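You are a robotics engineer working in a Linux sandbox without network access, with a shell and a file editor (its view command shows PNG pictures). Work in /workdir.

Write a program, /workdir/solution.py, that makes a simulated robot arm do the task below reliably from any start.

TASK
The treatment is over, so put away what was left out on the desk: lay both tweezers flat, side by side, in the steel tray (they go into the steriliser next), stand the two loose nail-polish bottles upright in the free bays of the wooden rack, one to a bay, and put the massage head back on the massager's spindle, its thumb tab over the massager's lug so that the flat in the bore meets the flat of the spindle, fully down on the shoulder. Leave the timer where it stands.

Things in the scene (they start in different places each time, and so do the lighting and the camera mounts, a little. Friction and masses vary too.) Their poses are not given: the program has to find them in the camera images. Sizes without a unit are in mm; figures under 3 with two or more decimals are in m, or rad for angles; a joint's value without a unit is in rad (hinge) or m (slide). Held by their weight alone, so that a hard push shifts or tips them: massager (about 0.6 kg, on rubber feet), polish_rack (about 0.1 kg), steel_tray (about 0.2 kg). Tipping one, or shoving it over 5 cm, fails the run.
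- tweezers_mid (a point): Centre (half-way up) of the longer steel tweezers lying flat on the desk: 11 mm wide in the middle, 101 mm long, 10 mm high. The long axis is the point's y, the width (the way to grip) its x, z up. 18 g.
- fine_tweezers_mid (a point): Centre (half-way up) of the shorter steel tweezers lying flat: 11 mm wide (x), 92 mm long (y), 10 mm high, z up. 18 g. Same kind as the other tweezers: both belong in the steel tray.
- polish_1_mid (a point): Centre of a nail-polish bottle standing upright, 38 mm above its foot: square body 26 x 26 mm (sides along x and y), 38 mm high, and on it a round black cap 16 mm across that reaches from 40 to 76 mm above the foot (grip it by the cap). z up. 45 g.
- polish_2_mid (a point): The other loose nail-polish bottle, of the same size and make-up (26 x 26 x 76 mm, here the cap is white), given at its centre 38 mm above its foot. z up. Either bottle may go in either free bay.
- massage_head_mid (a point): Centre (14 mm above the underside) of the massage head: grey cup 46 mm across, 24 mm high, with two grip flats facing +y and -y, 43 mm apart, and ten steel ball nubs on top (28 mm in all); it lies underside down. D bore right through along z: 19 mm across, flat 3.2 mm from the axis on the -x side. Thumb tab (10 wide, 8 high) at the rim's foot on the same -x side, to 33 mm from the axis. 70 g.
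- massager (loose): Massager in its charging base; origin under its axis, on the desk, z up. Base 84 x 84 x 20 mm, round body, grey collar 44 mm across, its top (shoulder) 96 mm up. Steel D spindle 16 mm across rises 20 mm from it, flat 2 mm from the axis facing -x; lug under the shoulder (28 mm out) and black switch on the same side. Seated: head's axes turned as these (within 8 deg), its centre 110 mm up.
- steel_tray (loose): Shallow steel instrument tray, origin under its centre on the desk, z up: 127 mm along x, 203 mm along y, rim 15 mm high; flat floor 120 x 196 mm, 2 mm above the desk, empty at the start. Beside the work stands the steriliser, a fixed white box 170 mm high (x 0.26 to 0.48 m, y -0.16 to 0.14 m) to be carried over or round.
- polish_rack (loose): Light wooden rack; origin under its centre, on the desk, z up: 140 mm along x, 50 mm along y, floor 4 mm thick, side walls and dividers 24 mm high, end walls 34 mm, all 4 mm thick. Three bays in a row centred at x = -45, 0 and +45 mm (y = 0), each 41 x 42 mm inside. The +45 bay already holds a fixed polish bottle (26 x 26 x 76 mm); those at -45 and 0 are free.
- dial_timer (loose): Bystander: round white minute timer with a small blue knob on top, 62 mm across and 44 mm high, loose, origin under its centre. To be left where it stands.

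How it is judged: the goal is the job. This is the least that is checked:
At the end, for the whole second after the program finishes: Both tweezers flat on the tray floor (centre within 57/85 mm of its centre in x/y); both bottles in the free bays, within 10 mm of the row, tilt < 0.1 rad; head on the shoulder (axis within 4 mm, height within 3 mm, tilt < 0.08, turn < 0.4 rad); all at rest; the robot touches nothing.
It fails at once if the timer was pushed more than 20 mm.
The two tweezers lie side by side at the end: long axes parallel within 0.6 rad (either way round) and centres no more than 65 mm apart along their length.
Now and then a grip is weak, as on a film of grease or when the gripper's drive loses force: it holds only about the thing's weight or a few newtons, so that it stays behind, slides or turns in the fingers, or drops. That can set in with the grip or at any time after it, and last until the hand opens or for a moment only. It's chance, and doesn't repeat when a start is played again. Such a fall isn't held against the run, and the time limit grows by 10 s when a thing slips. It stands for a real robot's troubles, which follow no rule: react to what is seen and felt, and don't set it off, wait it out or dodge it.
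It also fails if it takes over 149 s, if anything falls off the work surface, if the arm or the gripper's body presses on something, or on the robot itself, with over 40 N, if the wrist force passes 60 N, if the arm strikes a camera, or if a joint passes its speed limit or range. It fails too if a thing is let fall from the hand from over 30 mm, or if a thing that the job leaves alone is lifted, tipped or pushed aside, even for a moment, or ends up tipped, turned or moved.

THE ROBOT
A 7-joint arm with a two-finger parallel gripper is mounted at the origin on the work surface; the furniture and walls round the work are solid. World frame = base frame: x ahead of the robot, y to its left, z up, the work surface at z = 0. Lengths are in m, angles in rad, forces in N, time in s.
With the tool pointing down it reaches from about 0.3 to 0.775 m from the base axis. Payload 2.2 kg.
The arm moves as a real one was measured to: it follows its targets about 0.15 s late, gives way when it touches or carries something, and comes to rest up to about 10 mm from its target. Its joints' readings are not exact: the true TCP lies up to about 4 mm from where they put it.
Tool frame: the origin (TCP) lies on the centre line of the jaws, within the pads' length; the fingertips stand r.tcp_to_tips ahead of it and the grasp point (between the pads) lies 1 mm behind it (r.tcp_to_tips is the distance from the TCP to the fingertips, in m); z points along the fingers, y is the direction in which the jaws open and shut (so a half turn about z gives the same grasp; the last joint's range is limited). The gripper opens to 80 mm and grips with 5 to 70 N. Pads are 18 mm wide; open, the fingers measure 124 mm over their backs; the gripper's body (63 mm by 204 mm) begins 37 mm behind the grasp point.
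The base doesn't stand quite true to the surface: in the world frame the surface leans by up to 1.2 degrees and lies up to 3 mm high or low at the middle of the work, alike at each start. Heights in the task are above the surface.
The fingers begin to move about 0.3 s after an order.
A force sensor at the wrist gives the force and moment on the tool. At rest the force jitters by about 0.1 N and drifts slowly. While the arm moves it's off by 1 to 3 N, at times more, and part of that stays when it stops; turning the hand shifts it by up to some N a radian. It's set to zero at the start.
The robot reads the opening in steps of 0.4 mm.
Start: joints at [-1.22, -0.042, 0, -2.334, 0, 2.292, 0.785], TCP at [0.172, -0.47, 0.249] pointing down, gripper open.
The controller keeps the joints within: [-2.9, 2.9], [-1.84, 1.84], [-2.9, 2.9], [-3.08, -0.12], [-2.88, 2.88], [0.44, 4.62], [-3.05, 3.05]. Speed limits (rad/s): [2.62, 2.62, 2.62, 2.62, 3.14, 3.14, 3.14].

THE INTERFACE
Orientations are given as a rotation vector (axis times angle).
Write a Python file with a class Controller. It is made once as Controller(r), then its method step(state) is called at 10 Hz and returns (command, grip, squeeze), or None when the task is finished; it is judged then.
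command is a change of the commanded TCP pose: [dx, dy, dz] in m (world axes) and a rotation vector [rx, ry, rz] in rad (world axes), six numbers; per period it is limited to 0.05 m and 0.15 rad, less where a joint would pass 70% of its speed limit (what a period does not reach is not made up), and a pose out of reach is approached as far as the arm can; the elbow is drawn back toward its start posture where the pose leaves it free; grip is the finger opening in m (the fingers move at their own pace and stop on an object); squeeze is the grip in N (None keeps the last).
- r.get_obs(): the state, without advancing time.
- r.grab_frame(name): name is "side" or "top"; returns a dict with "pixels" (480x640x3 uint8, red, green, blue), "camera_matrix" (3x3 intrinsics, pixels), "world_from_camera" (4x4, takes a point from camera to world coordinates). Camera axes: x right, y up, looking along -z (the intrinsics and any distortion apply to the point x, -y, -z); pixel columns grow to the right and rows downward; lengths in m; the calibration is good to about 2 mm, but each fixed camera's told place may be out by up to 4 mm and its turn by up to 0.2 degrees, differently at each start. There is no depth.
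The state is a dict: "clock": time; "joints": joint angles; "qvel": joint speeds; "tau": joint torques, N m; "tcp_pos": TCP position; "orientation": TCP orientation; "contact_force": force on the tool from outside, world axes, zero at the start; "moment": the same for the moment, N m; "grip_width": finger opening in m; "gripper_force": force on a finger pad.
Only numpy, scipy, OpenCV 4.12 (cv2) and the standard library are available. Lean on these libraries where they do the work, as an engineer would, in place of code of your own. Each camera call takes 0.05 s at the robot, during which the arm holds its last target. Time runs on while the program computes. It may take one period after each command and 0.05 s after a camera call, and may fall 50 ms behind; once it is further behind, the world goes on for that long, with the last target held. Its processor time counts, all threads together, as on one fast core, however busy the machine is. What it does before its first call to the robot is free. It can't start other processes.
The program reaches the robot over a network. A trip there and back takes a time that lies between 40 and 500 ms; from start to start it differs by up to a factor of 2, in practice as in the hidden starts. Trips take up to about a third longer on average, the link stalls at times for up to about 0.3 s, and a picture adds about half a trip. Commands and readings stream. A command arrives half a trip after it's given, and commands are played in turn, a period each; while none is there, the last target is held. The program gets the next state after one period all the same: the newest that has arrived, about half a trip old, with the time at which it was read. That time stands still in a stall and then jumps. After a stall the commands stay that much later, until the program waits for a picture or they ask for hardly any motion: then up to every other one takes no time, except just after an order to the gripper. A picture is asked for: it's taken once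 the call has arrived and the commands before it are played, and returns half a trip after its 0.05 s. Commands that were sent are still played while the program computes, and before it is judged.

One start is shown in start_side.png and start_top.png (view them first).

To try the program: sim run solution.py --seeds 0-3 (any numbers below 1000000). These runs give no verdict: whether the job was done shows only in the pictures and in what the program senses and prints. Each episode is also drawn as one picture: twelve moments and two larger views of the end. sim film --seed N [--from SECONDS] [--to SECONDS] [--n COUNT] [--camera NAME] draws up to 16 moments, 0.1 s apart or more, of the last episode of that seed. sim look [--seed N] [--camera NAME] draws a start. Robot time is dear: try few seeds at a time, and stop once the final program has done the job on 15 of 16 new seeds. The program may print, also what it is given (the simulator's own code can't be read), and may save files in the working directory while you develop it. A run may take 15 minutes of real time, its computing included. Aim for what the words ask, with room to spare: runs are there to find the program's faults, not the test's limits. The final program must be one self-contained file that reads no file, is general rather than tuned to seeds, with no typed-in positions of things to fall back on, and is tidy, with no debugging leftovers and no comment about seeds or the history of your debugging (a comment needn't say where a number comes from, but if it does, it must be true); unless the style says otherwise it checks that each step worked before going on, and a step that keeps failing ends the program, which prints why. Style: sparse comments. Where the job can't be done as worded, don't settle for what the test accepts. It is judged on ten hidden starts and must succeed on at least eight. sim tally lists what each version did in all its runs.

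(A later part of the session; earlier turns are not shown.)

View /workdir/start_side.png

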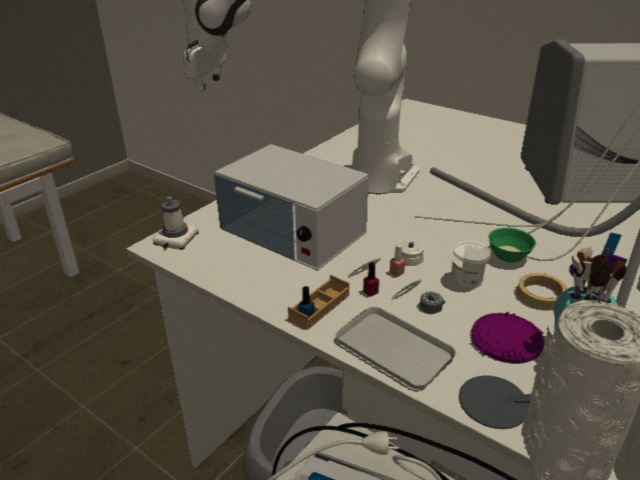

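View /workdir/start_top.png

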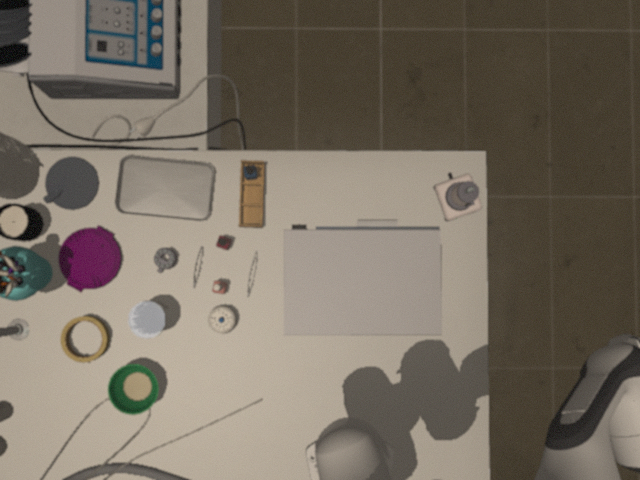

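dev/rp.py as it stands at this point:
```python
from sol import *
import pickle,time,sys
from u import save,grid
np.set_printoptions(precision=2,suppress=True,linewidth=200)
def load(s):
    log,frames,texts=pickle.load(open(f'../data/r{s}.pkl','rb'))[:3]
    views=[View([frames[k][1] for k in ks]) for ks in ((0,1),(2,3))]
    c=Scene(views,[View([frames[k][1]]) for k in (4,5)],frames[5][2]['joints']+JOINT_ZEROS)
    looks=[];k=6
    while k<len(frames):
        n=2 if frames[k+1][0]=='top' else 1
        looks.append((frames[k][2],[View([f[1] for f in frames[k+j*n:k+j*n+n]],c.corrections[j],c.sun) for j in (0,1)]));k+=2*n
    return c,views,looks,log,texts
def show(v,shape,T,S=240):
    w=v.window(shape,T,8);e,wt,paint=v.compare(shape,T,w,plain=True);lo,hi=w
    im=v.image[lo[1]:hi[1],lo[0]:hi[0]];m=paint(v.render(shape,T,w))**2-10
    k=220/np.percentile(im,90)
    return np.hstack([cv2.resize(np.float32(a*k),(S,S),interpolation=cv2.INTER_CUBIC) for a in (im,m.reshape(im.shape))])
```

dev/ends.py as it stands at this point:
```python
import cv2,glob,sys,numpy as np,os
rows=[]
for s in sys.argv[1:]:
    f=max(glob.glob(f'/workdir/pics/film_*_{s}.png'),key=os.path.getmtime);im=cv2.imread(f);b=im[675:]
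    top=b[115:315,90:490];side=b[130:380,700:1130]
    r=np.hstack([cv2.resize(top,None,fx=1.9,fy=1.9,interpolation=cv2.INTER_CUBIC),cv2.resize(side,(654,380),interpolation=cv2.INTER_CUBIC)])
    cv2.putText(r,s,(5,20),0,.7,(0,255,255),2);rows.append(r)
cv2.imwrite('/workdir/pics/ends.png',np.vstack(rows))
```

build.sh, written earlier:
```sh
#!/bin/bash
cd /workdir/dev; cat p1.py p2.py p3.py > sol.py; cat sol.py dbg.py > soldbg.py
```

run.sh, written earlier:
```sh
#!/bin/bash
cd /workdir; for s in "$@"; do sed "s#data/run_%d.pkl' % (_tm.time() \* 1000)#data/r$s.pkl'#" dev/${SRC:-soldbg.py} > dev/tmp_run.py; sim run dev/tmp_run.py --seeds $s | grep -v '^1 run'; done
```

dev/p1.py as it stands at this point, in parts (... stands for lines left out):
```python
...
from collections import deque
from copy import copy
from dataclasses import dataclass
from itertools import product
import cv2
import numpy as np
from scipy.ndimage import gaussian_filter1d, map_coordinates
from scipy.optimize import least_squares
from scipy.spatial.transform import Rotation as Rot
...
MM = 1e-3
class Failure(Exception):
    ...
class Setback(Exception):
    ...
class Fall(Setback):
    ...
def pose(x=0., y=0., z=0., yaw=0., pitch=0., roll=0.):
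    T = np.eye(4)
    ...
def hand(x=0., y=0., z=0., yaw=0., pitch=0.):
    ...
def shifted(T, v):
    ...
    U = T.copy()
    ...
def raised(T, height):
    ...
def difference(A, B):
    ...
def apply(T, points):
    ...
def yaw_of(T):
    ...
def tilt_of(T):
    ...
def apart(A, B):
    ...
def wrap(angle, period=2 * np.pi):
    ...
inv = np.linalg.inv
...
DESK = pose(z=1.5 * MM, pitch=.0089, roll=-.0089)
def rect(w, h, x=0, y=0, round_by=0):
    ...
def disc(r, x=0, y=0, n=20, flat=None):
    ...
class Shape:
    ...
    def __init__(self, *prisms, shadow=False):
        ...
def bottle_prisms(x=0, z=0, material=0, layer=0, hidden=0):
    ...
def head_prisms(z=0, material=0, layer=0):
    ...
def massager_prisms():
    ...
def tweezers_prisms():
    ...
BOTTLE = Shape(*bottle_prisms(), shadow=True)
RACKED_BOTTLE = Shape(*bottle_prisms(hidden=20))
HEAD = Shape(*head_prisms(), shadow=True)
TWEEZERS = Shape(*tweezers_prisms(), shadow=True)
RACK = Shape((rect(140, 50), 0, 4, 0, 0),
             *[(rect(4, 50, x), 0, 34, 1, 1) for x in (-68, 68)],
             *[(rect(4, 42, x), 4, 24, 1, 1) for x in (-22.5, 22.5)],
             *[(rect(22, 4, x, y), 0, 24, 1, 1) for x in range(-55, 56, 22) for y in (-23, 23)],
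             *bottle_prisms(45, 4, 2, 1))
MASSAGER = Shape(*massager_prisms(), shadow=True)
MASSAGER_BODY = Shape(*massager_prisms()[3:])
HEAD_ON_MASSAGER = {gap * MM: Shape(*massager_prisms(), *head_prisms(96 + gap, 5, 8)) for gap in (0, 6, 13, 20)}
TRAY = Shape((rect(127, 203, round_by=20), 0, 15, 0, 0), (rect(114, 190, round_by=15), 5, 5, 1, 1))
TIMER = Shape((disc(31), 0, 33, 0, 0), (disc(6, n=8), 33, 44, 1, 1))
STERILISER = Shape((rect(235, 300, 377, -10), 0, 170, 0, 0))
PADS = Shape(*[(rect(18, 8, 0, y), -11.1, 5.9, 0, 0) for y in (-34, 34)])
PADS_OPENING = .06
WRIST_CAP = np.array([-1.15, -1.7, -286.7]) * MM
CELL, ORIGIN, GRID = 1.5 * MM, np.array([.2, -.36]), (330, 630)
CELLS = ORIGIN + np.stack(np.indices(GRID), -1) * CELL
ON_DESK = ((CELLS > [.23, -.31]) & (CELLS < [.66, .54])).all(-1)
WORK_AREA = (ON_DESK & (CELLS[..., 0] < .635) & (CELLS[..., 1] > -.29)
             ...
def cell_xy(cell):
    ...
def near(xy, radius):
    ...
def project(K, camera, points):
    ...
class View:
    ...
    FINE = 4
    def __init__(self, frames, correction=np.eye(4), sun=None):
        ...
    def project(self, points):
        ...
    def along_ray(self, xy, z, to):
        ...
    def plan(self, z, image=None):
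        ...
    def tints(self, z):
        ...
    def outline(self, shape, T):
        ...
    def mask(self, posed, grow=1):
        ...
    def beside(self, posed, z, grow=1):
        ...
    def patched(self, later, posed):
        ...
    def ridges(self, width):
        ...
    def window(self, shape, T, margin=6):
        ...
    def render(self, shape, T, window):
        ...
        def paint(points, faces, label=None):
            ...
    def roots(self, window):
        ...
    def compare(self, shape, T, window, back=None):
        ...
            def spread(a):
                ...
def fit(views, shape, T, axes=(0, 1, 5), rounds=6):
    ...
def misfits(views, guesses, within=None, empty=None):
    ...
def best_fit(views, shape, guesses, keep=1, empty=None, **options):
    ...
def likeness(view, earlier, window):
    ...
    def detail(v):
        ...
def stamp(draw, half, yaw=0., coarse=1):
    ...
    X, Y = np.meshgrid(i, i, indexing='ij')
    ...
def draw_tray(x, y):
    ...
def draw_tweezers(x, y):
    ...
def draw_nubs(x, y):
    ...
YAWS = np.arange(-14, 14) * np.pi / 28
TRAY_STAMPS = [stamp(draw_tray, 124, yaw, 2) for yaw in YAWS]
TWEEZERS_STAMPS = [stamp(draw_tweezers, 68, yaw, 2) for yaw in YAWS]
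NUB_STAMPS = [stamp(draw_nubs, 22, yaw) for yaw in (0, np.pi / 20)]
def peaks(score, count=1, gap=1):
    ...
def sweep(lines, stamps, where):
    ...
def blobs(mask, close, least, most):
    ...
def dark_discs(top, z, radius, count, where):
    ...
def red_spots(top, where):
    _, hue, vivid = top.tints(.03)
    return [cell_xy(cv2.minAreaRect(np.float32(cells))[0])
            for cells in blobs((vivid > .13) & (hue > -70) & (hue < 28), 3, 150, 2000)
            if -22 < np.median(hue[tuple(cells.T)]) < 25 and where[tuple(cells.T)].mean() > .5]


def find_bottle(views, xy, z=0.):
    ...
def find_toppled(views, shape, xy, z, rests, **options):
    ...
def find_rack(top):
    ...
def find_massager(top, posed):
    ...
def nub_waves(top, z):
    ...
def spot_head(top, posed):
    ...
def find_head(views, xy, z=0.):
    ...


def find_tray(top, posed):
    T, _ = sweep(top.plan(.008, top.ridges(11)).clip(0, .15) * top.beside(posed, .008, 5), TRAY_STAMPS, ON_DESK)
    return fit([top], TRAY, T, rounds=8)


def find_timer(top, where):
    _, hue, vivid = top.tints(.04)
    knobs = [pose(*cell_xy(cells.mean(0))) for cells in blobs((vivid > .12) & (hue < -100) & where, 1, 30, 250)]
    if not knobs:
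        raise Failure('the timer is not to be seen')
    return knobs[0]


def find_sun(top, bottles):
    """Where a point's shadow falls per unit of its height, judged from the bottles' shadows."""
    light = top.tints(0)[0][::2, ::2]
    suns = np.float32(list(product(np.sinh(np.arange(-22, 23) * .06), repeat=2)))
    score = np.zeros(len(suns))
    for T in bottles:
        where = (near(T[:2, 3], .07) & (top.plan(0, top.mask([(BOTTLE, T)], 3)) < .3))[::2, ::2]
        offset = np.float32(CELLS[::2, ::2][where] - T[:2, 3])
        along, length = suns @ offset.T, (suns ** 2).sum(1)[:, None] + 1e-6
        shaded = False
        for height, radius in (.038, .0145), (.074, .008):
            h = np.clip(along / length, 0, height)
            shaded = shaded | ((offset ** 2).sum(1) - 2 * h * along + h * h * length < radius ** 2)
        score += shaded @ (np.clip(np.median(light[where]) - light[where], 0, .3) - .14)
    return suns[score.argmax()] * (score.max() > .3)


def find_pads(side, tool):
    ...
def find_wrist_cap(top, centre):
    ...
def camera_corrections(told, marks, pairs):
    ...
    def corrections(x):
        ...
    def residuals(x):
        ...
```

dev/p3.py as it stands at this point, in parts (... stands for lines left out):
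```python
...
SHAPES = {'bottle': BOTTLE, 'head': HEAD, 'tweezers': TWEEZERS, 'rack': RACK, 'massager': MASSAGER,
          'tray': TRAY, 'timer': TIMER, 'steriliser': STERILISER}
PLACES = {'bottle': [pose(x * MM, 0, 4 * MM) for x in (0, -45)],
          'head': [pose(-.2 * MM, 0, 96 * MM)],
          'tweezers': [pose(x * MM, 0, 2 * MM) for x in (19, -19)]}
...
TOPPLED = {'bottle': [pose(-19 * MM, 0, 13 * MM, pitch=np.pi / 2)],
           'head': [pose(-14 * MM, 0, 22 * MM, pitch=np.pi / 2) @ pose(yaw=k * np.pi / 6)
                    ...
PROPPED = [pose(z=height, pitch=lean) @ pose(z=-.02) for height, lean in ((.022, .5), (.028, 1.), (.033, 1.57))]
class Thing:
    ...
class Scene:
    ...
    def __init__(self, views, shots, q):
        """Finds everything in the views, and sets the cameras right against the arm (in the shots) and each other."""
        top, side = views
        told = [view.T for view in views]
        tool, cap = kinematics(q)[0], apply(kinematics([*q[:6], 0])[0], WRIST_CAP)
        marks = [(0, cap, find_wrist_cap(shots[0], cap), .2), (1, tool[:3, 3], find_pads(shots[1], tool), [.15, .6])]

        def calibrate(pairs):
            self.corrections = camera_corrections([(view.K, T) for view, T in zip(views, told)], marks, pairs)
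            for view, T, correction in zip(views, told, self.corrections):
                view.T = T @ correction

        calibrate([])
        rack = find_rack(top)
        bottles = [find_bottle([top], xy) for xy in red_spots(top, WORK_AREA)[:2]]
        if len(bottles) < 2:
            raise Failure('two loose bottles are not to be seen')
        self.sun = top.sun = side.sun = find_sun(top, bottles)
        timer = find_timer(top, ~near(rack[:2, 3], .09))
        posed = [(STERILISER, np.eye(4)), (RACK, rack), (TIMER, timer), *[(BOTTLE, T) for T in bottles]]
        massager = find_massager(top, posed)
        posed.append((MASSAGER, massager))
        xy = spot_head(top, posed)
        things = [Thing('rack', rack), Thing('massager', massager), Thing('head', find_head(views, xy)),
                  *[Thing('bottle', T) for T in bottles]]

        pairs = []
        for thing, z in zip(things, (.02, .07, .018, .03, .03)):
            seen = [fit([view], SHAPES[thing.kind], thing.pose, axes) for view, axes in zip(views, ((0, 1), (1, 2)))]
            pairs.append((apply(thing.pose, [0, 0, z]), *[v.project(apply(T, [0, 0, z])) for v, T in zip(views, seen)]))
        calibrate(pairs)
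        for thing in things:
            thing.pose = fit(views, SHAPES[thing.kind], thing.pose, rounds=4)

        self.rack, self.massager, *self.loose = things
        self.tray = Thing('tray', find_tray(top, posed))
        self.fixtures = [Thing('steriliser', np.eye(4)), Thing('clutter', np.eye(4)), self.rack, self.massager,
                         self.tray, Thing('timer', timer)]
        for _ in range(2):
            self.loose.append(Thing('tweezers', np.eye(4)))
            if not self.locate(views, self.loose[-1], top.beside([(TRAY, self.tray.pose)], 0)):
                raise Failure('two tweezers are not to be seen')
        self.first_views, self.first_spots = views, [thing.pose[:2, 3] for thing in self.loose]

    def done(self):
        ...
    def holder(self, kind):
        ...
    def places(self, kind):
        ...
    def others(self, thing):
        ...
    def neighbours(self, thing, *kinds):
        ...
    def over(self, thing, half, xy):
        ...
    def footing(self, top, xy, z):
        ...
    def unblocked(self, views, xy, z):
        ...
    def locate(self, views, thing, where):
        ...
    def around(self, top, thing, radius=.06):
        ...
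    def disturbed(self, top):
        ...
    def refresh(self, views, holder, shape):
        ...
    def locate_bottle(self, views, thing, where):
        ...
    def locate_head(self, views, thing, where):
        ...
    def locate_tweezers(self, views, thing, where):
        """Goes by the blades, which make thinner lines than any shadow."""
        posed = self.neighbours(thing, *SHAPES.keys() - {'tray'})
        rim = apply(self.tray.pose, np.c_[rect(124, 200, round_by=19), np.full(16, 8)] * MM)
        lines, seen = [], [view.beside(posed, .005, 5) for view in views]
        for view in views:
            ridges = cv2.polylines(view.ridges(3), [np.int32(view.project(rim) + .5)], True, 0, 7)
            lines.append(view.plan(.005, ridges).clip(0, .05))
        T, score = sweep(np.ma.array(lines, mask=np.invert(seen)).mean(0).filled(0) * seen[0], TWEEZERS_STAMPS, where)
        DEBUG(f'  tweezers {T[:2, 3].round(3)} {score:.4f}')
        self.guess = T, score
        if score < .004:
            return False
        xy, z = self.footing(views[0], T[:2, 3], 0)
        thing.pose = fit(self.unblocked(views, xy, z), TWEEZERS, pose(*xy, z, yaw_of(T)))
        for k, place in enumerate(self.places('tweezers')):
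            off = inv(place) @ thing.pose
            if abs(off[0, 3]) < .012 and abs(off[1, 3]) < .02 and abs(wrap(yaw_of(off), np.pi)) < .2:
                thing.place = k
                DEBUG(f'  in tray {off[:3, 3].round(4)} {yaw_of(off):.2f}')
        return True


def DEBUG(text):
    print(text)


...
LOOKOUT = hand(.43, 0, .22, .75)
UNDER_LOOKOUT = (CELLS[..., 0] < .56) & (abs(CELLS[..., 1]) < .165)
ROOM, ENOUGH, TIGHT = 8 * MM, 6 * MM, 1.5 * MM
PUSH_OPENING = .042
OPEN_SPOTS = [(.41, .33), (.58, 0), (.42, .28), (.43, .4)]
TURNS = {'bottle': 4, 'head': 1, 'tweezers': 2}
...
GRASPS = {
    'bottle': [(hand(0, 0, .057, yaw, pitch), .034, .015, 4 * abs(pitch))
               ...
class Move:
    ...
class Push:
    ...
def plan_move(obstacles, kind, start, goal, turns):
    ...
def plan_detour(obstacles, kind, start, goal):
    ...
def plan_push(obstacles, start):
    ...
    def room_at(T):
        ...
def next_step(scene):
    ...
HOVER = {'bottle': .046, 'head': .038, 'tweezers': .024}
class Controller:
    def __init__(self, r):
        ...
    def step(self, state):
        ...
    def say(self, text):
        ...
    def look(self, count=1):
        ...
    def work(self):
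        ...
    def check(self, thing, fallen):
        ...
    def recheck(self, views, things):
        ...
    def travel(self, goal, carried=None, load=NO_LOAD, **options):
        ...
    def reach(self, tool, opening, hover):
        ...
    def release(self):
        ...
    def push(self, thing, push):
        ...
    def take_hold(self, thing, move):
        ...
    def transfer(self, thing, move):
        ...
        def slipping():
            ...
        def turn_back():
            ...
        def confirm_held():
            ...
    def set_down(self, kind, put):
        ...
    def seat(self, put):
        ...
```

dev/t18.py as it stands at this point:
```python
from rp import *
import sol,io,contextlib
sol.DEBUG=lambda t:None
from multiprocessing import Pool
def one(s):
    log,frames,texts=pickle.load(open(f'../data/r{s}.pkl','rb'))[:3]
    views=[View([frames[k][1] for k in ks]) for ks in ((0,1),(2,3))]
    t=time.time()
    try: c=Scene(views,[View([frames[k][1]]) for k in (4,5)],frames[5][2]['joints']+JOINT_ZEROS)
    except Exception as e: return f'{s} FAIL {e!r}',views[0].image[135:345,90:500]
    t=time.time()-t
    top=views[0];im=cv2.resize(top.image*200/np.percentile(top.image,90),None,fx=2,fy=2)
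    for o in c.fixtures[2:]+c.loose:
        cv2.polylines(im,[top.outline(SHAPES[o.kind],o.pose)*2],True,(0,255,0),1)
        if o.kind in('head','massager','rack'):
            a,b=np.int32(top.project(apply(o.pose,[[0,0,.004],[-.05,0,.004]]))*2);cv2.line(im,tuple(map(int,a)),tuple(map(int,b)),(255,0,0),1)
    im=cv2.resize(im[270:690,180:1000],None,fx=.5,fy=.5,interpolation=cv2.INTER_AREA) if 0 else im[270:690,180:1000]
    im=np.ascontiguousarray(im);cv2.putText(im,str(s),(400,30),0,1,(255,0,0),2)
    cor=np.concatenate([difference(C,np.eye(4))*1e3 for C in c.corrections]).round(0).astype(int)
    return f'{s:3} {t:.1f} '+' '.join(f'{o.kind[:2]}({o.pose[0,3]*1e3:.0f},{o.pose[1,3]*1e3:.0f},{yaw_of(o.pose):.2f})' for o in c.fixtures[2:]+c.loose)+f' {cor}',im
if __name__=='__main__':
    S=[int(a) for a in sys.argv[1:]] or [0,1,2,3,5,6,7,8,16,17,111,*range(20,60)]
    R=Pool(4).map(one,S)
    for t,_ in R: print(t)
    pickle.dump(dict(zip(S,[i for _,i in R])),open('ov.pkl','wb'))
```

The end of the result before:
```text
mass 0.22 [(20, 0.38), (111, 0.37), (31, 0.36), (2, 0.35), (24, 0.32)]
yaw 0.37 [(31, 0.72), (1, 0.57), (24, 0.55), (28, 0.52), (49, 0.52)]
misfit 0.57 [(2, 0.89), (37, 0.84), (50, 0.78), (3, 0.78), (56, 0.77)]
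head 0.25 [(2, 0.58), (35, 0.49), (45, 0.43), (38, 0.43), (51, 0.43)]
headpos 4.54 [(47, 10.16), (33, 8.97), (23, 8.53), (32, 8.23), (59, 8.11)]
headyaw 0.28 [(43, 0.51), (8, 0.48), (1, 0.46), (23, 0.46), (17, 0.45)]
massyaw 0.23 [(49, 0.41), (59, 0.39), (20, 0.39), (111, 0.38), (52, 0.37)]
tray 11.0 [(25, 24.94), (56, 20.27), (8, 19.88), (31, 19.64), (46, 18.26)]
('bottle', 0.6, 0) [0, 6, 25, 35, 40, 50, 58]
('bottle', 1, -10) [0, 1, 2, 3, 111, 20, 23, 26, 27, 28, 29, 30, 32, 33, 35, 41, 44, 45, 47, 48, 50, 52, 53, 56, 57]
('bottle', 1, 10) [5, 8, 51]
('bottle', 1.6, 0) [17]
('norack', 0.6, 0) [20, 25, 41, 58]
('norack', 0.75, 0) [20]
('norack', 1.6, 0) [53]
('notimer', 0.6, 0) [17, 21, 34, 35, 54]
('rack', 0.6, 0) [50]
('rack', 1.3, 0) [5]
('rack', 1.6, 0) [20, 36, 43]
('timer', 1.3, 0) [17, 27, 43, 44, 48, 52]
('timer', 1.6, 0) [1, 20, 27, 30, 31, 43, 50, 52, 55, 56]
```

```bash
cd /workdir/dev && cat > t30.py <<'E'
from rp import *
D=pickle.load(open('sc.pkl','rb'));rows=[];T=[];R=[]
for s,c in D.items():
    top=c.first_views[0];l,h,v=top.tints(.03);r=[]
    for b in c.loose[1:3]:
        m=near(b.pose[:2,3],.013)&~near(b.pose[:2,3],.009)&(v>.08);r.append((np.median(l[m]),np.median(h[m]),np.median(v[m])))
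    r.sort()
    l2,h2,v2=top.tints(.015);P=apply(inv(c.rack.pose),np.dstack([CELLS,np.zeros(GRID)]));m=(abs(P[...,0]+.02)<.045)&(abs(P[...,1])<.022)
    rows.append([s,*r[0][1:],*r[1][1:],*np.percentile(h2[m],[10,50,90]),*np.percentile(v2[m],[10,50])])
    blue=-v*np.sin(np.radians(h+45)-0) if 0 else v*np.cos(np.radians(h+140))
    lz,hz,vz=top.tints(.04);blue=vz*np.cos(np.radians(hz+140));k=cv2.GaussianBlur(blue,(0,0),2)-cv2.GaussianBlur(blue,(0,0),6)
    free=top.beside([(STERILISER,np.eye(4)),(RACK,c.rack.pose),*[(BOTTLE,b.pose) for b in c.loose[1:3]]],.04,13);t=near(c.fixtures[5].pose[:2,3],.012)
    T.append((s,(k*free*~t).max()/(k*t).max(),np.median(hz[near(c.fixtures[5].pose[:2,3],.003)]),*cell_xy(np.unravel_index((k*free*~t).argmax(),GRID))))
a=np.array(rows);print('red h,v | pink h,v | rack h10,50,90 v10,50');print(a[:,1:].min(0));print(np.median(a[:,1:],0));print(a[:,1:].max(0))
T=np.array(T);print(T[np.argsort(-T[:,1])][:8]);print(T[:,2].min(),T[:,2].max())
E
OMP_NUM_THREADS=1 python3 t30.py
```

```text
red h,v | pink h,v | rack h10,50,90 v10,50
[-17.02   0.2    1.11   0.19  36.72  39.33  42.37   0.14   0.2 ]
[-12.06   0.43   5.36   0.24  51.45  54.23  58.09   0.27   0.31]
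[-6.69  0.67 19.87  0.32 65.63 82.8  88.25  0.35  0.37]
[[  34.      0.38 -132.68    0.51    0.23]
 [   8.      0.38 -148.72    0.35    0.27]
 [   5.      0.3  -147.72    0.45    0.26]
 [  36.      0.28 -139.95    0.49   -0.22]
 [  48.      0.27 -126.2     0.52    0.18]
 [  51.      0.27 -145.03    0.24   -0.2 ]
 [  43.      0.26 -135.83    0.52   -0.2 ]
 [  21.      0.22 -128.43    0.63   -0.28]]
-148.71865844726562 -125.62294006347656
```

```bash
cd /workdir/dev && python3 - <<'E'
s=open('p1.py').read()
old=s[s.index("def find_timer("):s.index("def find_sun(")]
new='''def find_timer(top, posed):
    """Goes by the blue knob."""
    _, hue, vivid = top.tints(.04)
    blue = vivid * np.cos(np.radians(hue + 140))
    specks = cv2.GaussianBlur(blue, (0, 0), 2) - cv2.GaussianBlur(blue, (0, 0), 6)
    (cell, _), = peaks(specks * top.beside(posed, .04, 13))
    return pose(*cell_xy(cell))


'''
s=s.replace(old,new)
s=s.replace("if -22 < np.median(hue[tuple(cells.T)]) < 25 and","if -30 < np.median(hue[tuple(cells.T)]) < 26 and")
open('p1.py','w').write(s)
s=open('p3.py').read()
a='''        timer = find_timer(top, ~near(rack[:2, 3], .09))
        posed = [(STERILISER, np.eye(4)), (RACK, rack), (TIMER, timer), *[(BOTTLE, T) for T in bottles]]
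'''
assert a in s
s=s.replace(a,'''        posed = [(STERILISER, np.eye(4)), (RACK, rack), *[(BOTTLE, T) for T in bottles]]
        timer = find_timer(top, posed)
        posed.append((TIMER, timer))
''')
open('p3.py','w').write(s)
E
./build.sh; cat sol.py col.py | sed 's/^    print(text)/    pass/' > solcol.py; SRC=solcol.py ./run.sh $(seq 60 89) | grep -c ran
cat > t31.py <<'E'
from rp import *
import sol
sol.DEBUG=lambda t:None
from multiprocessing import Pool
def one(s):
    try: c,*_=load(s)
    except Exception as e: return f'{s} FAIL {e!r}'
    bad=[]
    def chk(n,T,spots,tol,yaw=None,per=2*np.pi,y0=0):
        if not any((abs(T[:2,3]-p)<tol).all() for p in spots) or yaw and abs(wrap(yaw_of(T)-y0,per))>yaw: bad.append((n,T[:2,3].round(3).tolist(),round(yaw_of(T),2)))
    slots=[(.541,-.236),(.552,.206)];sp=[(.403,.391),(.446,.27),(.356,.27)]
    chk('rack',c.rack.pose,slots,[.028,.012],.13);chk('mass',c.massager.pose,slots,[.028,.012],.44);chk('tray',c.tray.pose,[(.555,.405)],[.015,.025],.14)
    chk('timer',c.fixtures[5].pose,[(.284,.26)],[.007,.018]);chk('head',c.loose[0].pose,sp,[.012,.008],.55)
    for b in c.loose[1:3]: chk('bottle',b.pose,sp,[.012,.008],.5,np.pi/2)
    for b in c.loose[3:]: chk('tw',b.pose,[(.391,.21),(.391,.33)],[.016,.008],.24,np.pi,np.pi/2)
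    if apart(c.loose[3].pose,c.loose[4].pose)<.1: bad.append('same')
    cor=np.concatenate([difference(C,np.eye(4))*1e3 for C in c.corrections])
    if abs(cor).max()>4.5: bad.append(cor)
    # dry-run of the plan
    plan=[]
    try:
        for _ in range(9):
            if c.done(): break
            th,st=next_step(c);th.tries+=1;plan.append(f'{th.kind[0]}{type(st).__name__[0]}{st.room*1e3:.0f}')
            if isinstance(st,Push):
                d=st.poses[-1][:3,3]-st.poses[0][:3,3];d[2]=0;th.pose=shifted(th.pose,d*(1-.007/np.linalg.norm(d)))
            else:
                th.pose=st.put@inv(st.grasp)@th.pose
                if st.final: th.place=int(np.argmin([apart(th.pose,p) for p in c.places(th.kind)]))
    except Failure as e: plan.append(str(e))
    return f'{s} {" ".join(plan)} {bad or ""}'
if __name__=='__main__':
    S=[int(a) for a in sys.argv[1:]] or [0,1,2,3,5,6,7,8,16,17,111,*range(20,90)]
    for r in Pool(4).map(one,S): print(r)
E
OMP_NUM_THREADS=1 python3 t31.py
```

```text
30
0 hM9 bM13 bM13 tM16 tP9 tM10 
1 hM11 bM14 bM13 tM17 tP7 tM8 
2 hM11 bM13 bM13 tM16 tP7 tM10 
3 hM11 bM14 bM13 tM16 tP6 tM8 
5 bM14 bM11 tM16 hM10 tP8 tM10 
6 hM11 bM19 bM16 tM16 tP10 tM10 
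7 bM11 bM13 tM17 hM10 tP7 tM10 
8 bM14 bM13 tM16 hM7 tP10 tM10 
16 bM14 bM13 tM8 hM9 tP7 tM10 
17 hM11 bM16 bM16 tM17 tP9 tM10 
111 hM9 bM14 bM13 tM16 tP10 tM9 
20 hM11 bM20 bM16 tM14 tP9 tM10 
21 hM9 bM20 bM16 tM17 tP10 tM10 
22 bM16 bM13 tM16 hM11 tP10 tM8 
23 hM9 bM14 bM13 tM16 tP8 tM9 
24 hM11 bM14 bM13 tM16 tP9 tM10 
25 bM14 bM13 hM10 tM16 tP4 tM9 
26 hM9 bM13 bM13 tM16 tP10 tM10 
27 bM14 bM16 tM17 hM8 tP7 tM10 
28 bM14 bM13 tM16 hM8 tP8 tM10 
29 bM19 bM13 tM11 hM9 tP6 tM9 
30 bM19 bM13 tM17 hM10 tP10 tM9 
31 bM14 bM14 tM10 hM10 tP8 tM9 
32 bM20 bM13 hM10 tM16 tP10 tM10 
33 bM14 bM13 tM8 hM10 tP7 tM10 
34 hM11 bM19 bM13 tM16 tP9 tM10 
35 hM9 bM14 bM13 tM16 tP9 tM10 
36 bM19 bM13 tM16 hM6 tP4 tM10 
37 hM11 bM14 bM13 tM17 tP8 tM10 
38 hM11 bM12 bM13 tM16 tP10 tM10 
39 hM9 bM20 bM16 tM16 tP9 tM10 
40 bM19 bM15 hM7 tM17 tP9 tM10 
41 hM8 bM15 bM13 tP8 tM16 tP10 tM10 
42 bM19 bM13 tM9 hM10 tP4 tM10 
43 hM11 bM14 bM13 tM16 tP9 tM10 
44 hM8 bM14 bM13 tM16 tP4 tM10 
45 hM11 bM18 bM13 tM17 tP10 tM10 
46 bM14 bM13 tM16 hM10 tP9 tM10 
47 bM13 bM13 tM16 hM10 tP8 tM10 
48 hM11 bM20 bM16 tM16 tP9 tM10 
49 bM14 bM13 tM17 hM10 tP8 tM10 
50 hM9 bM14 bM11 tM16 tP8 tM9 
51 hM11 bM19 bM13 tM16 tP10 tM8 
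52 hM10 bM14 bM12 tM16 tP8 tM10 
53 hM9 bM18 bM16 tM16 tP8 tM10 
54 bM20 bM16 tM12 hM8 tP9 tM10 
55 hM11 bM14 bM12 tM16 tP9 tM8 
56 hM10 bM14 bM13 tM17 tP8 tM10 
57 hM11 bM14 bM13 tM16 tP9 tM8 
58 hM9 bM13 bM13 tM16 tP10 tM9 
59 bM14 bM8 hM8 tM16 tP9 tM10 
60 bM19 bM13 tM17 hM10 tP8 tM10 
61 bM14 bM13 tM16 hM10 tP10 tM10 
62 hM11 bM20 bM16 tM16 tP10 tM10 
63 hM11 bM12 bM13 tM17 tP7 tM10 
64 hM11 bM12 bM13 tM16 tP10 tM10 
65 bM19 bM13 tP10 tM12 hM5 tM10 
66 bM19 bM13 tM16 hM11 tP10 tM10 
67 hM9 bM14 bM13 tM16 tP7 tM10 
68 hM10 bM14 bM16 tM17 tP8 tM8 
69 bM18 bM13 tM11 hM10 tP7 tM10 
70 hM11 bM15 bM15 tM16 tP8 tM10 
71 bM13 bM16 tM16 hM8 tP10 tM10 
72 hM8 bM14 bM10 tM14 tP8 tM9 
73 bM17 bM16 hM7 tM15 tP8 tM10 
74 bM13 bM16 tM16 hM9 tP10 tM10 
75 hM11 bM14 bM13 tM16 tP9 tM10 
76 bM19 bM13 tP9 tM12 tM4 hM11 
77 bM14 bM12 hM9 tM16 tP8 tM10 
78 hM11 bM14 bM13 tM8 tP7 tM10 
79 hM9 bM12 bM12 tM16 tP7 tM10 
80 hM9 bM14 bM13 tM17 tP8 tM10 
81 hM11 bM10 bM14 tM16 tP7 tM8 [array([-0.92,  4.68, -0.81,  2.12,  0.35,  0.68, -0.28, -0.66,  0.63, -0.11,  0.26, -0.74])]
82 hM11 bM19 bM13 tM14 tP8 tM10 
83 hM9 bM14 bM13 tM16 tP8 tM10 
84 bM19 bM13 tM16 hM9 tP9 tM10 
85 bM14 bM13 tM10 hM10 tP8 tM10 
86 bM14 bM10 tM16 hM10 tP3 tM10 [('tw', [0.409, 0.217], np.float64(-1.36))]
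87 bM20 bM16 tM8 hM9 tP9 tM10 
88 bM14 bM13 hM10 tM16 tP8 tM10 
89 bM19 bM13 tM14 hM10 tP8 tM10
```

```bash
cd /workdir/dev && python3 - <<'E'
s=open('p1.py').read()
import re
s=re.sub(r'(?m)^ *DEBUG\(.*\n','',s)
open('p1.py','w').write(s)
s=open('p3.py').read()
s=s.replace("        self.guess = T, score\n","")
open('p3.py','w').write(s)
E
./build.sh; ./run.sh 111 23 52 86 | cut -c1-150; cd ..; python3 dev/ends.py 111 23 52 86
```

View /workdir/pics/ends.png

```text
seed 111: ran (137.03 s, 4.19 s of it while the program computed)
  peaks (forces smoothed over 0.04 s; joint_speed as a share of its limit): {'wrist_N': 8.16, 'joint_speed': 0.57}
  printed:
      tweezers [0.399 0.334] 0.0179
      tweezers [0.39  0.211] 0.0149
      4.7 head Move room 0.0093 at [0.403 0.395 0.   ] 0.42 tilt 0.00 cost 1.19 yaw 0.42 pitch 0.20 final True
     10.9  gripped 0.0431 30.0 [ 0.0001 -0.     -0.0006 -0.004  -0.0033 -0.0059]
     14.7  entry False [-0.0014 -0.      0.0139  0.0093 -0.0015  0.0102]
     16.1  put True [-0.0014  0.0003  0.0006  0.0077 -0.001   0.0116]
      bare 0.57
      head costs [1792. 1841. 2016. 1971.] [-2.5 -0.2 -0.1  0.   0.  11.1]
     18.7 s  head: in place
     18.7 bottle Move room 0.0139 at [0.453 0.266 0.   ] -0.20 tilt 0.00 cost 1.33 yaw -0.46 pitch 0.00 final True
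     24.6  gripped 0.0147 30.0 [ 0.0003 -0.0007 -0.0008 -0.011  -0.0056 -0.0024]
     30.1  put True [ 0.0004  0.0002  0.0002  0.007  -0.005   0.0151]
      bay [-0.0001  0.0015  0.004 ] tilt 0.035 z 0.0006 costs [556. 986.] propped 0.43
     33.2 s  bottle: in place
     33.2 bottle Move room 0.0128 at [0.357 0.274 0.   ] 0.19 tilt 0.00 cost 1.56 yaw -0.59 pitch 0.00 final True
     39.3  gripped 0.0147 30.0 [-0.0001 -0.0012 -0.0009 -0.0114 -0.0097 -0.0017]
     44.8  put True [ 0.0004  0.0006  0.0004  0.0075 -0.0063  0.0064]
      bay [-0.0447  0.0022  0.004 ] tilt 0.043 z 0.0029 costs [ 378. 1035.] propped 0.56
     48.7 s  bottle: in place
     48.7 tweezers Move room 0.0165 at [0.397 0.333 0.   ] -1.44 tilt 0.00 cost 2.20 yaw 0.13 pitch 0.00 final True
     53.9  gripped 0.0102 30.0 [-0.0003 -0.0002 -0.0003 -0.0041 -0.0024 -0.0135]
     58.4  put True [ 0.0007  0.      0.0009 -0.0033 -0.0026 -0.0132]
      tweezers [0.606 0.436] 0.0050
     61.9 tweezers Move room 0.0085 at [0.607 0.436 0.002] 0.11 tilt 0.00 cost 1.45 yaw 1.68 pitch 0.00 final True
     66.9 s  tweezers: the fingers came down on something
      tweezers [0.585 0.394] 0.0047
      in tray [ 0.0068 -0.0021  0.    ] 0.07
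     69.5 s  tweezers: in place
     69.5 tweezers Push room 0.0097 at [0.389 0.209 0.   ] 1.49 tilt 0.00
      tweezers [0.399 0.253] 0.0159
     77.2 tweezers Move room 0.0085 at [0.394 0.253 0.   ] 1.44 tilt 0.00 cost 3.07 yaw -0.13 pitch 0.00 final True
     82.3  gripped 0.0102 30.0 [-0.0004  0.0002 -0.0006 -0.006  -0.0036 -0.0153]
     87.1  put True [ 0.0003 -0.      0.0009 -0.0039 -0.0035 -0.0151]
      tweezers [0.549 0.436] 0.0056
     90.5 tweezers Move room 0.0028 at [0.543 0.431 0.002] -0.42 tilt 0.00 cost 1.07 yaw 1.15 pitch 0.00 final True
     96.2  gripped 0.0057 30.0 [ 0.0007 -0.0009 -0.0007 -0.0077 -0.0075  0.0049]
     97.7 s  tweezers: the fingers closed to 6 mm
      tweezers [0.537 0.412] 0.0058
    100.0 tweezers Move room 0.0026 at [0.532 0.405 0.002] -0.61 tilt 0.00 cost 1.17 yaw 0.96 pitch 0.00 final True
    105.3  gripped 0.0102 30.0 [ 0.0005 -0.001  -0.0006 -0.0077 -0.0069  0.0064]
    105.5 s    ** pad force 17.47 w 0.0102 at [0.533 0.404 0.011]
    108.7  put True [ 0.001  -0.0003 -0.001  -0.0073 -0.0065  0.0001]
      tweezers [0.534 0.388] 0.0046
    112.0 tweezers Move room 0.0021 at [0.534 0.388 0.002] -0.45 tilt 0.00 cost 1.09 yaw 1.12 pitch 0.00 final True
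    117.2  gripped 0.0102 30.0 [ 0.0003 -0.0008 -0.0006 -0.0057 -0.0045  0.0066]
    120.3  put True [ 0.0009 -0.0003 -0.0001 -0.0061 -0.0052  0.0007]
      tweezers [0.546 0.352] 0.0043
    123.8 tweezers Move room 0.0081 at [0.545 0.363 0.002] 0.07 tilt 0.00 cost 0.91 yaw 1.64 pitch 0.00 final True
    128.9  gripped 0.0102 30.0 [ 0.0001 -0.0008 -0.0007 -0.005  -0.0025  0.0044]
    131.7  put True [ 0.0004  0.     -0.0002  0.0004  0.0002  0.0005]
      tweezers [0.546 0.436] 0.0052
    135.0 tweezers Move room 0.0043 at [0.541 0.431 0.002] -0.35 tilt 0.00 cost 1.03 yaw 1.22 pitch 0.00 final True
    135.0 s  stopped: the tweezers would not be put away
seed 111 drawn, picture: /workdir/pics/film_128_111.png
seed 23: ran (81.17 s, 4.19 s of it while the program computed)
  peaks (forces smoothed over 0.04 s; joint_speed as a share of its limit): {'wrist_N': 9.14, 'joint_speed': 0.55}
  printed:
      tweezers [0.393 0.328] 0.0158
      tweezers [0.393 0.205] 0.0084
      4.5 head Move room 0.0088 at [0.41  0.396 0.   ] 0.46 tilt 0.00 cost 1.70 yaw 0.46 pitch 0.00 final True
     11.1  gripped 0.0431 30.0 [ 0.0003  0.0003 -0.0007 -0.0029 -0.0012 -0.0087]
     16.9  entry False [ 0.     -0.0004  0.0143  0.0079 -0.0125  0.0149]
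     18.4  put True [ 0.0003 -0.0005  0.0006  0.0019 -0.0085  0.0105]
      bare 0.42
      head costs [2431. 2560. 2603. 2567.] [-0.3  1.6  0.2  0.   0.   5.8]
     21.4 s  head: in place
     21.4 bottle Move room 0.0139 at [0.438 0.273 0.   ] 0.10 tilt 0.00 cost 0.32 yaw 0.62 pitch 0.00 final True
     26.5  gripped 0.0147 30.0 [-0.0001 -0.0007 -0.0004 -0.0085 -0.0057 -0.0112]
     29.9  put True [ 0.0001  0.0004  0.0004  0.0015 -0.0011  0.006 ]
      bay [0.0022 0.0017 0.004 ] tilt 0.018 z 0.0037 costs [1356. 1564.] propped 0.48
     32.6 s  bottle: in place
     32.6 bottle Move room 0.0140 at [0.359 0.271 0.   ] 0.05 tilt 0.00 cost 0.13 yaw 0.84 pitch 0.00 final True
     37.7  gripped 0.0147 30.0 [ 0.0002 -0.0006 -0.0003 -0.0049 -0.0033  0.0006]
     41.4  put True [-0.0005  0.0005  0.0005  0.0012 -0.0019  0.0026]
      bay [-0.0442  0.001   0.004 ] tilt 0.014 z 0.0041 costs [948. 937.] propped 0.41
     44.3 s  bottle: in place
     44.3 tweezers Move room 0.0165 at [0.395 0.33  0.   ] 1.36 tilt 0.00 cost 2.53 yaw -0.21 pitch 0.00 final True
     49.6  gripped 0.0102 30.0 [-0.0003 -0.0001 -0.0003 -0.0067 -0.0047 -0.0154]
     54.3  put True [ 0.0006  0.      0.0011 -0.0042 -0.0037 -0.0161]
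      tweezers [0.579 0.4  ] 0.0140
      in tray [ 0.0016 -0.0037  0.    ] -0.05
     57.8 s  tweezers: in place
     57.8 tweezers Push room 0.0082 at [0.386 0.208 0.   ] -1.56 tilt 0.00
      tweezers [0.39  0.247] 0.0139
     65.7 tweezers Move room 0.0085 at [0.389 0.25  0.   ] -1.54 tilt 0.00 cost 2.64 yaw 0.03 pitch 0.00 final True
     70.6  gripped 0.0102 30.0 [-0.0004  0.0003 -0.0004 -0.005  -0.0035 -0.0157]
     74.9  put True [ 0.0008  0.0001  0.0008 -0.0025 -0.0043 -0.0129]
      tweezers [0.543 0.409] 0.0096
      in tray [ 0.0022 -0.0005  0.    ] -0.02
     78.3 s  tweezers: in place
      bare 0.41
      head costs [2471. 2601. 2641. 2595.] [-0.3  1.6  0.2  0.   0.   6.4]
      bay [0.0019 0.002  0.004 ] tilt 0.005 z 0.0041 costs [1472. 1591.] propped 0.45
      bay [-0.0442  0.001   0.004 ] tilt 0.014 z 0.0040 costs [ 938. 1049.] propped 0.52
      tweezers [0.579 0.403] 0.0143
      in tray [ 0.0015 -0.0033  0.    ] -0.03
     78.3 s  everything is put away
seed 23 drawn, picture: /workdir/pics/film_129_23.png
seed 52: ran (80.37 s, 3.52 s of it while the program computed)
  peaks (forces smoothed over 0.04 s; joint_speed as a share of its limit): {'wrist_N': 7.74, 'joint_speed': 0.58}
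  printed:
      tweezers [0.384 0.211] 0.0091
      tweezers [0.381 0.328] 0.0089
      4.6 head Move room 0.0096 at [0.362 0.27  0.   ] 0.07 tilt 0.00 cost 1.74 yaw 0.07 pitch 0.00 final True
     10.1  gripped 0.0431 30.0 [-0.0004 -0.     -0.0005 -0.0035 -0.0013 -0.0149]
     15.1  entry False [-0.001   0.0009  0.0145  0.0104 -0.0067  0.0066]
     16.3  put True [-0.0009  0.0007  0.0008  0.0086 -0.0061  0.0147]
      bare 0.47
      head costs [2680. 2769. 2822. 2793.] [-0.5  1.1 -0.3  0.   0.  26.5]
     19.4 s  head: in place
     19.4 bottle Move room 0.0139 at [0.44  0.272 0.   ] 0.11 tilt 0.00 cost 0.28 yaw 0.64 pitch 0.00 final True
     24.3  gripped 0.0147 29.9 [ 0.     -0.0006 -0.0007 -0.0083 -0.0055 -0.0103]
     27.6  put True [-0.      0.0004  0.0004  0.0013 -0.0009  0.0048]
      bay [0.002  0.0024 0.004 ] tilt 0.021 z 0.0022 costs [ 582. 1099.] propped 0.46
     30.4 s  bottle: in place
     30.4 bottle Move room 0.0120 at [0.4   0.396 0.   ] -0.12 tilt 0.00 cost 2.21 yaw 2.23 pitch 0.00 final True
     36.3  gripped 0.0147 30.0 [ 0.0008 -0.0008 -0.0011 -0.0084 -0.0063  0.0031]
     41.0  put True [0.0002 0.0006 0.0002 0.0088 0.0014 0.0104]
      bay [-0.0447  0.0015  0.004 ] tilt 0.037 z 0.0031 costs [359. 550.] propped 0.44
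     43.7 s  bottle: in place
     43.7 tweezers Move room 0.0165 at [0.386 0.327 0.   ] 1.50 tilt 0.00 cost 2.29 yaw -0.07 pitch 0.00 final True
     48.8  gripped 0.0102 30.0 [-0.0005 -0.0001 -0.0004 -0.0064 -0.005  -0.0159]
     53.2  put True [ 0.0004 -0.0002  0.0012 -0.0047 -0.0034 -0.0154]
      tweezers [0.576 0.397] 0.0085
      in tray [ 0.0018 -0.0024  0.    ] 0.01
     56.7 s  tweezers: in place
     56.7 tweezers Push room 0.0083 at [0.381 0.211 0.   ] -1.59 tilt 0.00
      tweezers [0.381 0.25 ] 0.0116
     64.4 tweezers Move room 0.0077 at [0.381 0.25  0.   ] -1.57 tilt 0.00 cost 2.18 yaw 0.00 pitch 0.00 final True
     69.3  gripped 0.0102 30.0 [-0.0003  0.0004 -0.0003 -0.0043 -0.0044 -0.0152]
     73.8  put True [ 0.0005 -0.      0.0009 -0.0047 -0.0044 -0.016 ]
      tweezers [0.54  0.406] 0.0104
      in tray [ 0.0022 -0.0035  0.    ] 0.02
     77.4 s  tweezers: in place
      bare 0.47
      head costs [2639. 2728. 2783. 2761.] [-0.5  1.1 -0.3  0.   0.  32.9]
      bay [0.0024 0.0026 0.004 ] tilt 0.036 z 0.0023 costs [ 809. 1271.] propped 1.59
      bay [-0.0447  0.0016  0.004 ] tilt 0.034 z 0.0029 costs [370. 555.] propped 0.44
      tweezers [0.576 0.397] 0.0091
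      in tray [ 0.0019 -0.0021  0.    ] 0.01
     77.4 s  everything is put away
seed 52 drawn, picture: /workdir/pics/film_130_52.png
seed 86: ran (81.51 s, 4.25 s of it while the program computed)
  peaks (forces smoothed over 0.04 s; joint_speed as a share of its limit): {'wrist_N': 10.21, 'joint_speed': 0.57}
  printed:
      tweezers [0.414 0.22 ] 0.0103
      tweezers [0.396 0.328] 0.0094
      4.6 bottle Move room 0.0139 at [0.449 0.275 0.   ] -0.33 tilt 0.00 cost 0.70 yaw 0.20 pitch 0.00 final True
     10.6  gripped 0.0147 30.0 [-0.0002 -0.0002 -0.0009 -0.0057 -0.0033 -0.0161]
     14.1  put True [ 0.0002 -0.0004  0.0002 -0.0034 -0.0028  0.0036]
      bay [0.0018 0.0016 0.004 ] tilt 0.017 z 0.0026 costs [474. 837.] propped 0.52
     17.0 s  bottle: in place
     17.0 bottle Move room 0.0102 at [0.407 0.391 0.   ] -0.24 tilt 0.00 cost 0.57 yaw 0.29 pitch 0.00 final True
     22.7  gripped 0.0147 30.0 [-0.0004 -0.0006 -0.0006 -0.0054 -0.0072 -0.0142]
     26.5  put True [ 0.0003 -0.      0.0002  0.0044  0.0001  0.0063]
      bay [-0.0454  0.0005  0.004 ] tilt 0.021 z 0.0035 costs [568. 830.] propped 1.65
     29.3 s  bottle: in place
     29.3 tweezers Move room 0.0165 at [0.399 0.33  0.   ] -1.42 tilt 0.00 cost 2.10 yaw 0.15 pitch 0.00 final True
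     34.6  gripped 0.0102 30.0 [-0.0004 -0.0001 -0.0005 -0.0051 -0.0044 -0.0155]
     39.0  put True [ 0.0007  0.      0.0009 -0.0034 -0.0032 -0.0148]
      tweezers [0.576 0.394] 0.0105
      in tray [ 0.0014 -0.0017  0.    ] -0.02
     42.6 s  tweezers: in place
     42.6 head Move room 0.0105 at [0.362 0.268 0.   ] 0.40 tilt 0.00 cost 1.78 yaw 0.40 pitch 0.00 final True
     47.6  gripped 0.0431 30.0 [ 0.0001 -0.0004 -0.0003 -0.0047 -0.0045  0.0029]
     52.9  entry False [-0.001  -0.0005  0.0139  0.0085 -0.0099  0.0132]
     54.4  put True [-0.0008 -0.0005  0.0009  0.0031 -0.006   0.0139]
      bare 0.50
      head costs [2448. 2461. 2595. 2677.] [-0.  -1.7 -1.2  0.   0.  31.1]
     57.6 s  head: in place
     57.6 tweezers Push room 0.0031 at [0.409 0.217 0.   ] -1.36 tilt 0.00
      tweezers [0.393 0.262] 0.0101
     66.0 tweezers Move room 0.0113 at [0.393 0.262 0.   ] -1.56 tilt 0.00 cost 2.31 yaw 0.01 pitch 0.00 final True
     70.8  gripped 0.0102 30.0 [-0.0004  0.0002 -0.0004 -0.006  -0.0036 -0.0163]
     75.3  put True [ 0.0007 -0.      0.0008 -0.0029 -0.0033 -0.0124]
      tweezers [0.537 0.397] 0.0081
      in tray [ 0.0011 -0.0012  0.    ] -0.02
     78.6 s  tweezers: in place
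      bare 0.50
      head costs [2458. 2468. 2610. 2690.] [-0.  -1.8 -1.1  0.   0.  35.5]
      bay [0.002  0.0014 0.004 ] tilt 0.026 z 0.0022 costs [488. 856.] propped 0.46
      bay [-0.0452  0.0007  0.004 ] tilt 0.021 z 0.0034 costs [548. 809.] propped 1.64
      tweezers [0.576 0.397] 0.0098
      in tray [ 0.0014 -0.0018  0.    ] -0.02
     78.6 s  everything is put away
seed 86 drawn, picture: /workdir/pics/film_131_86.png
```

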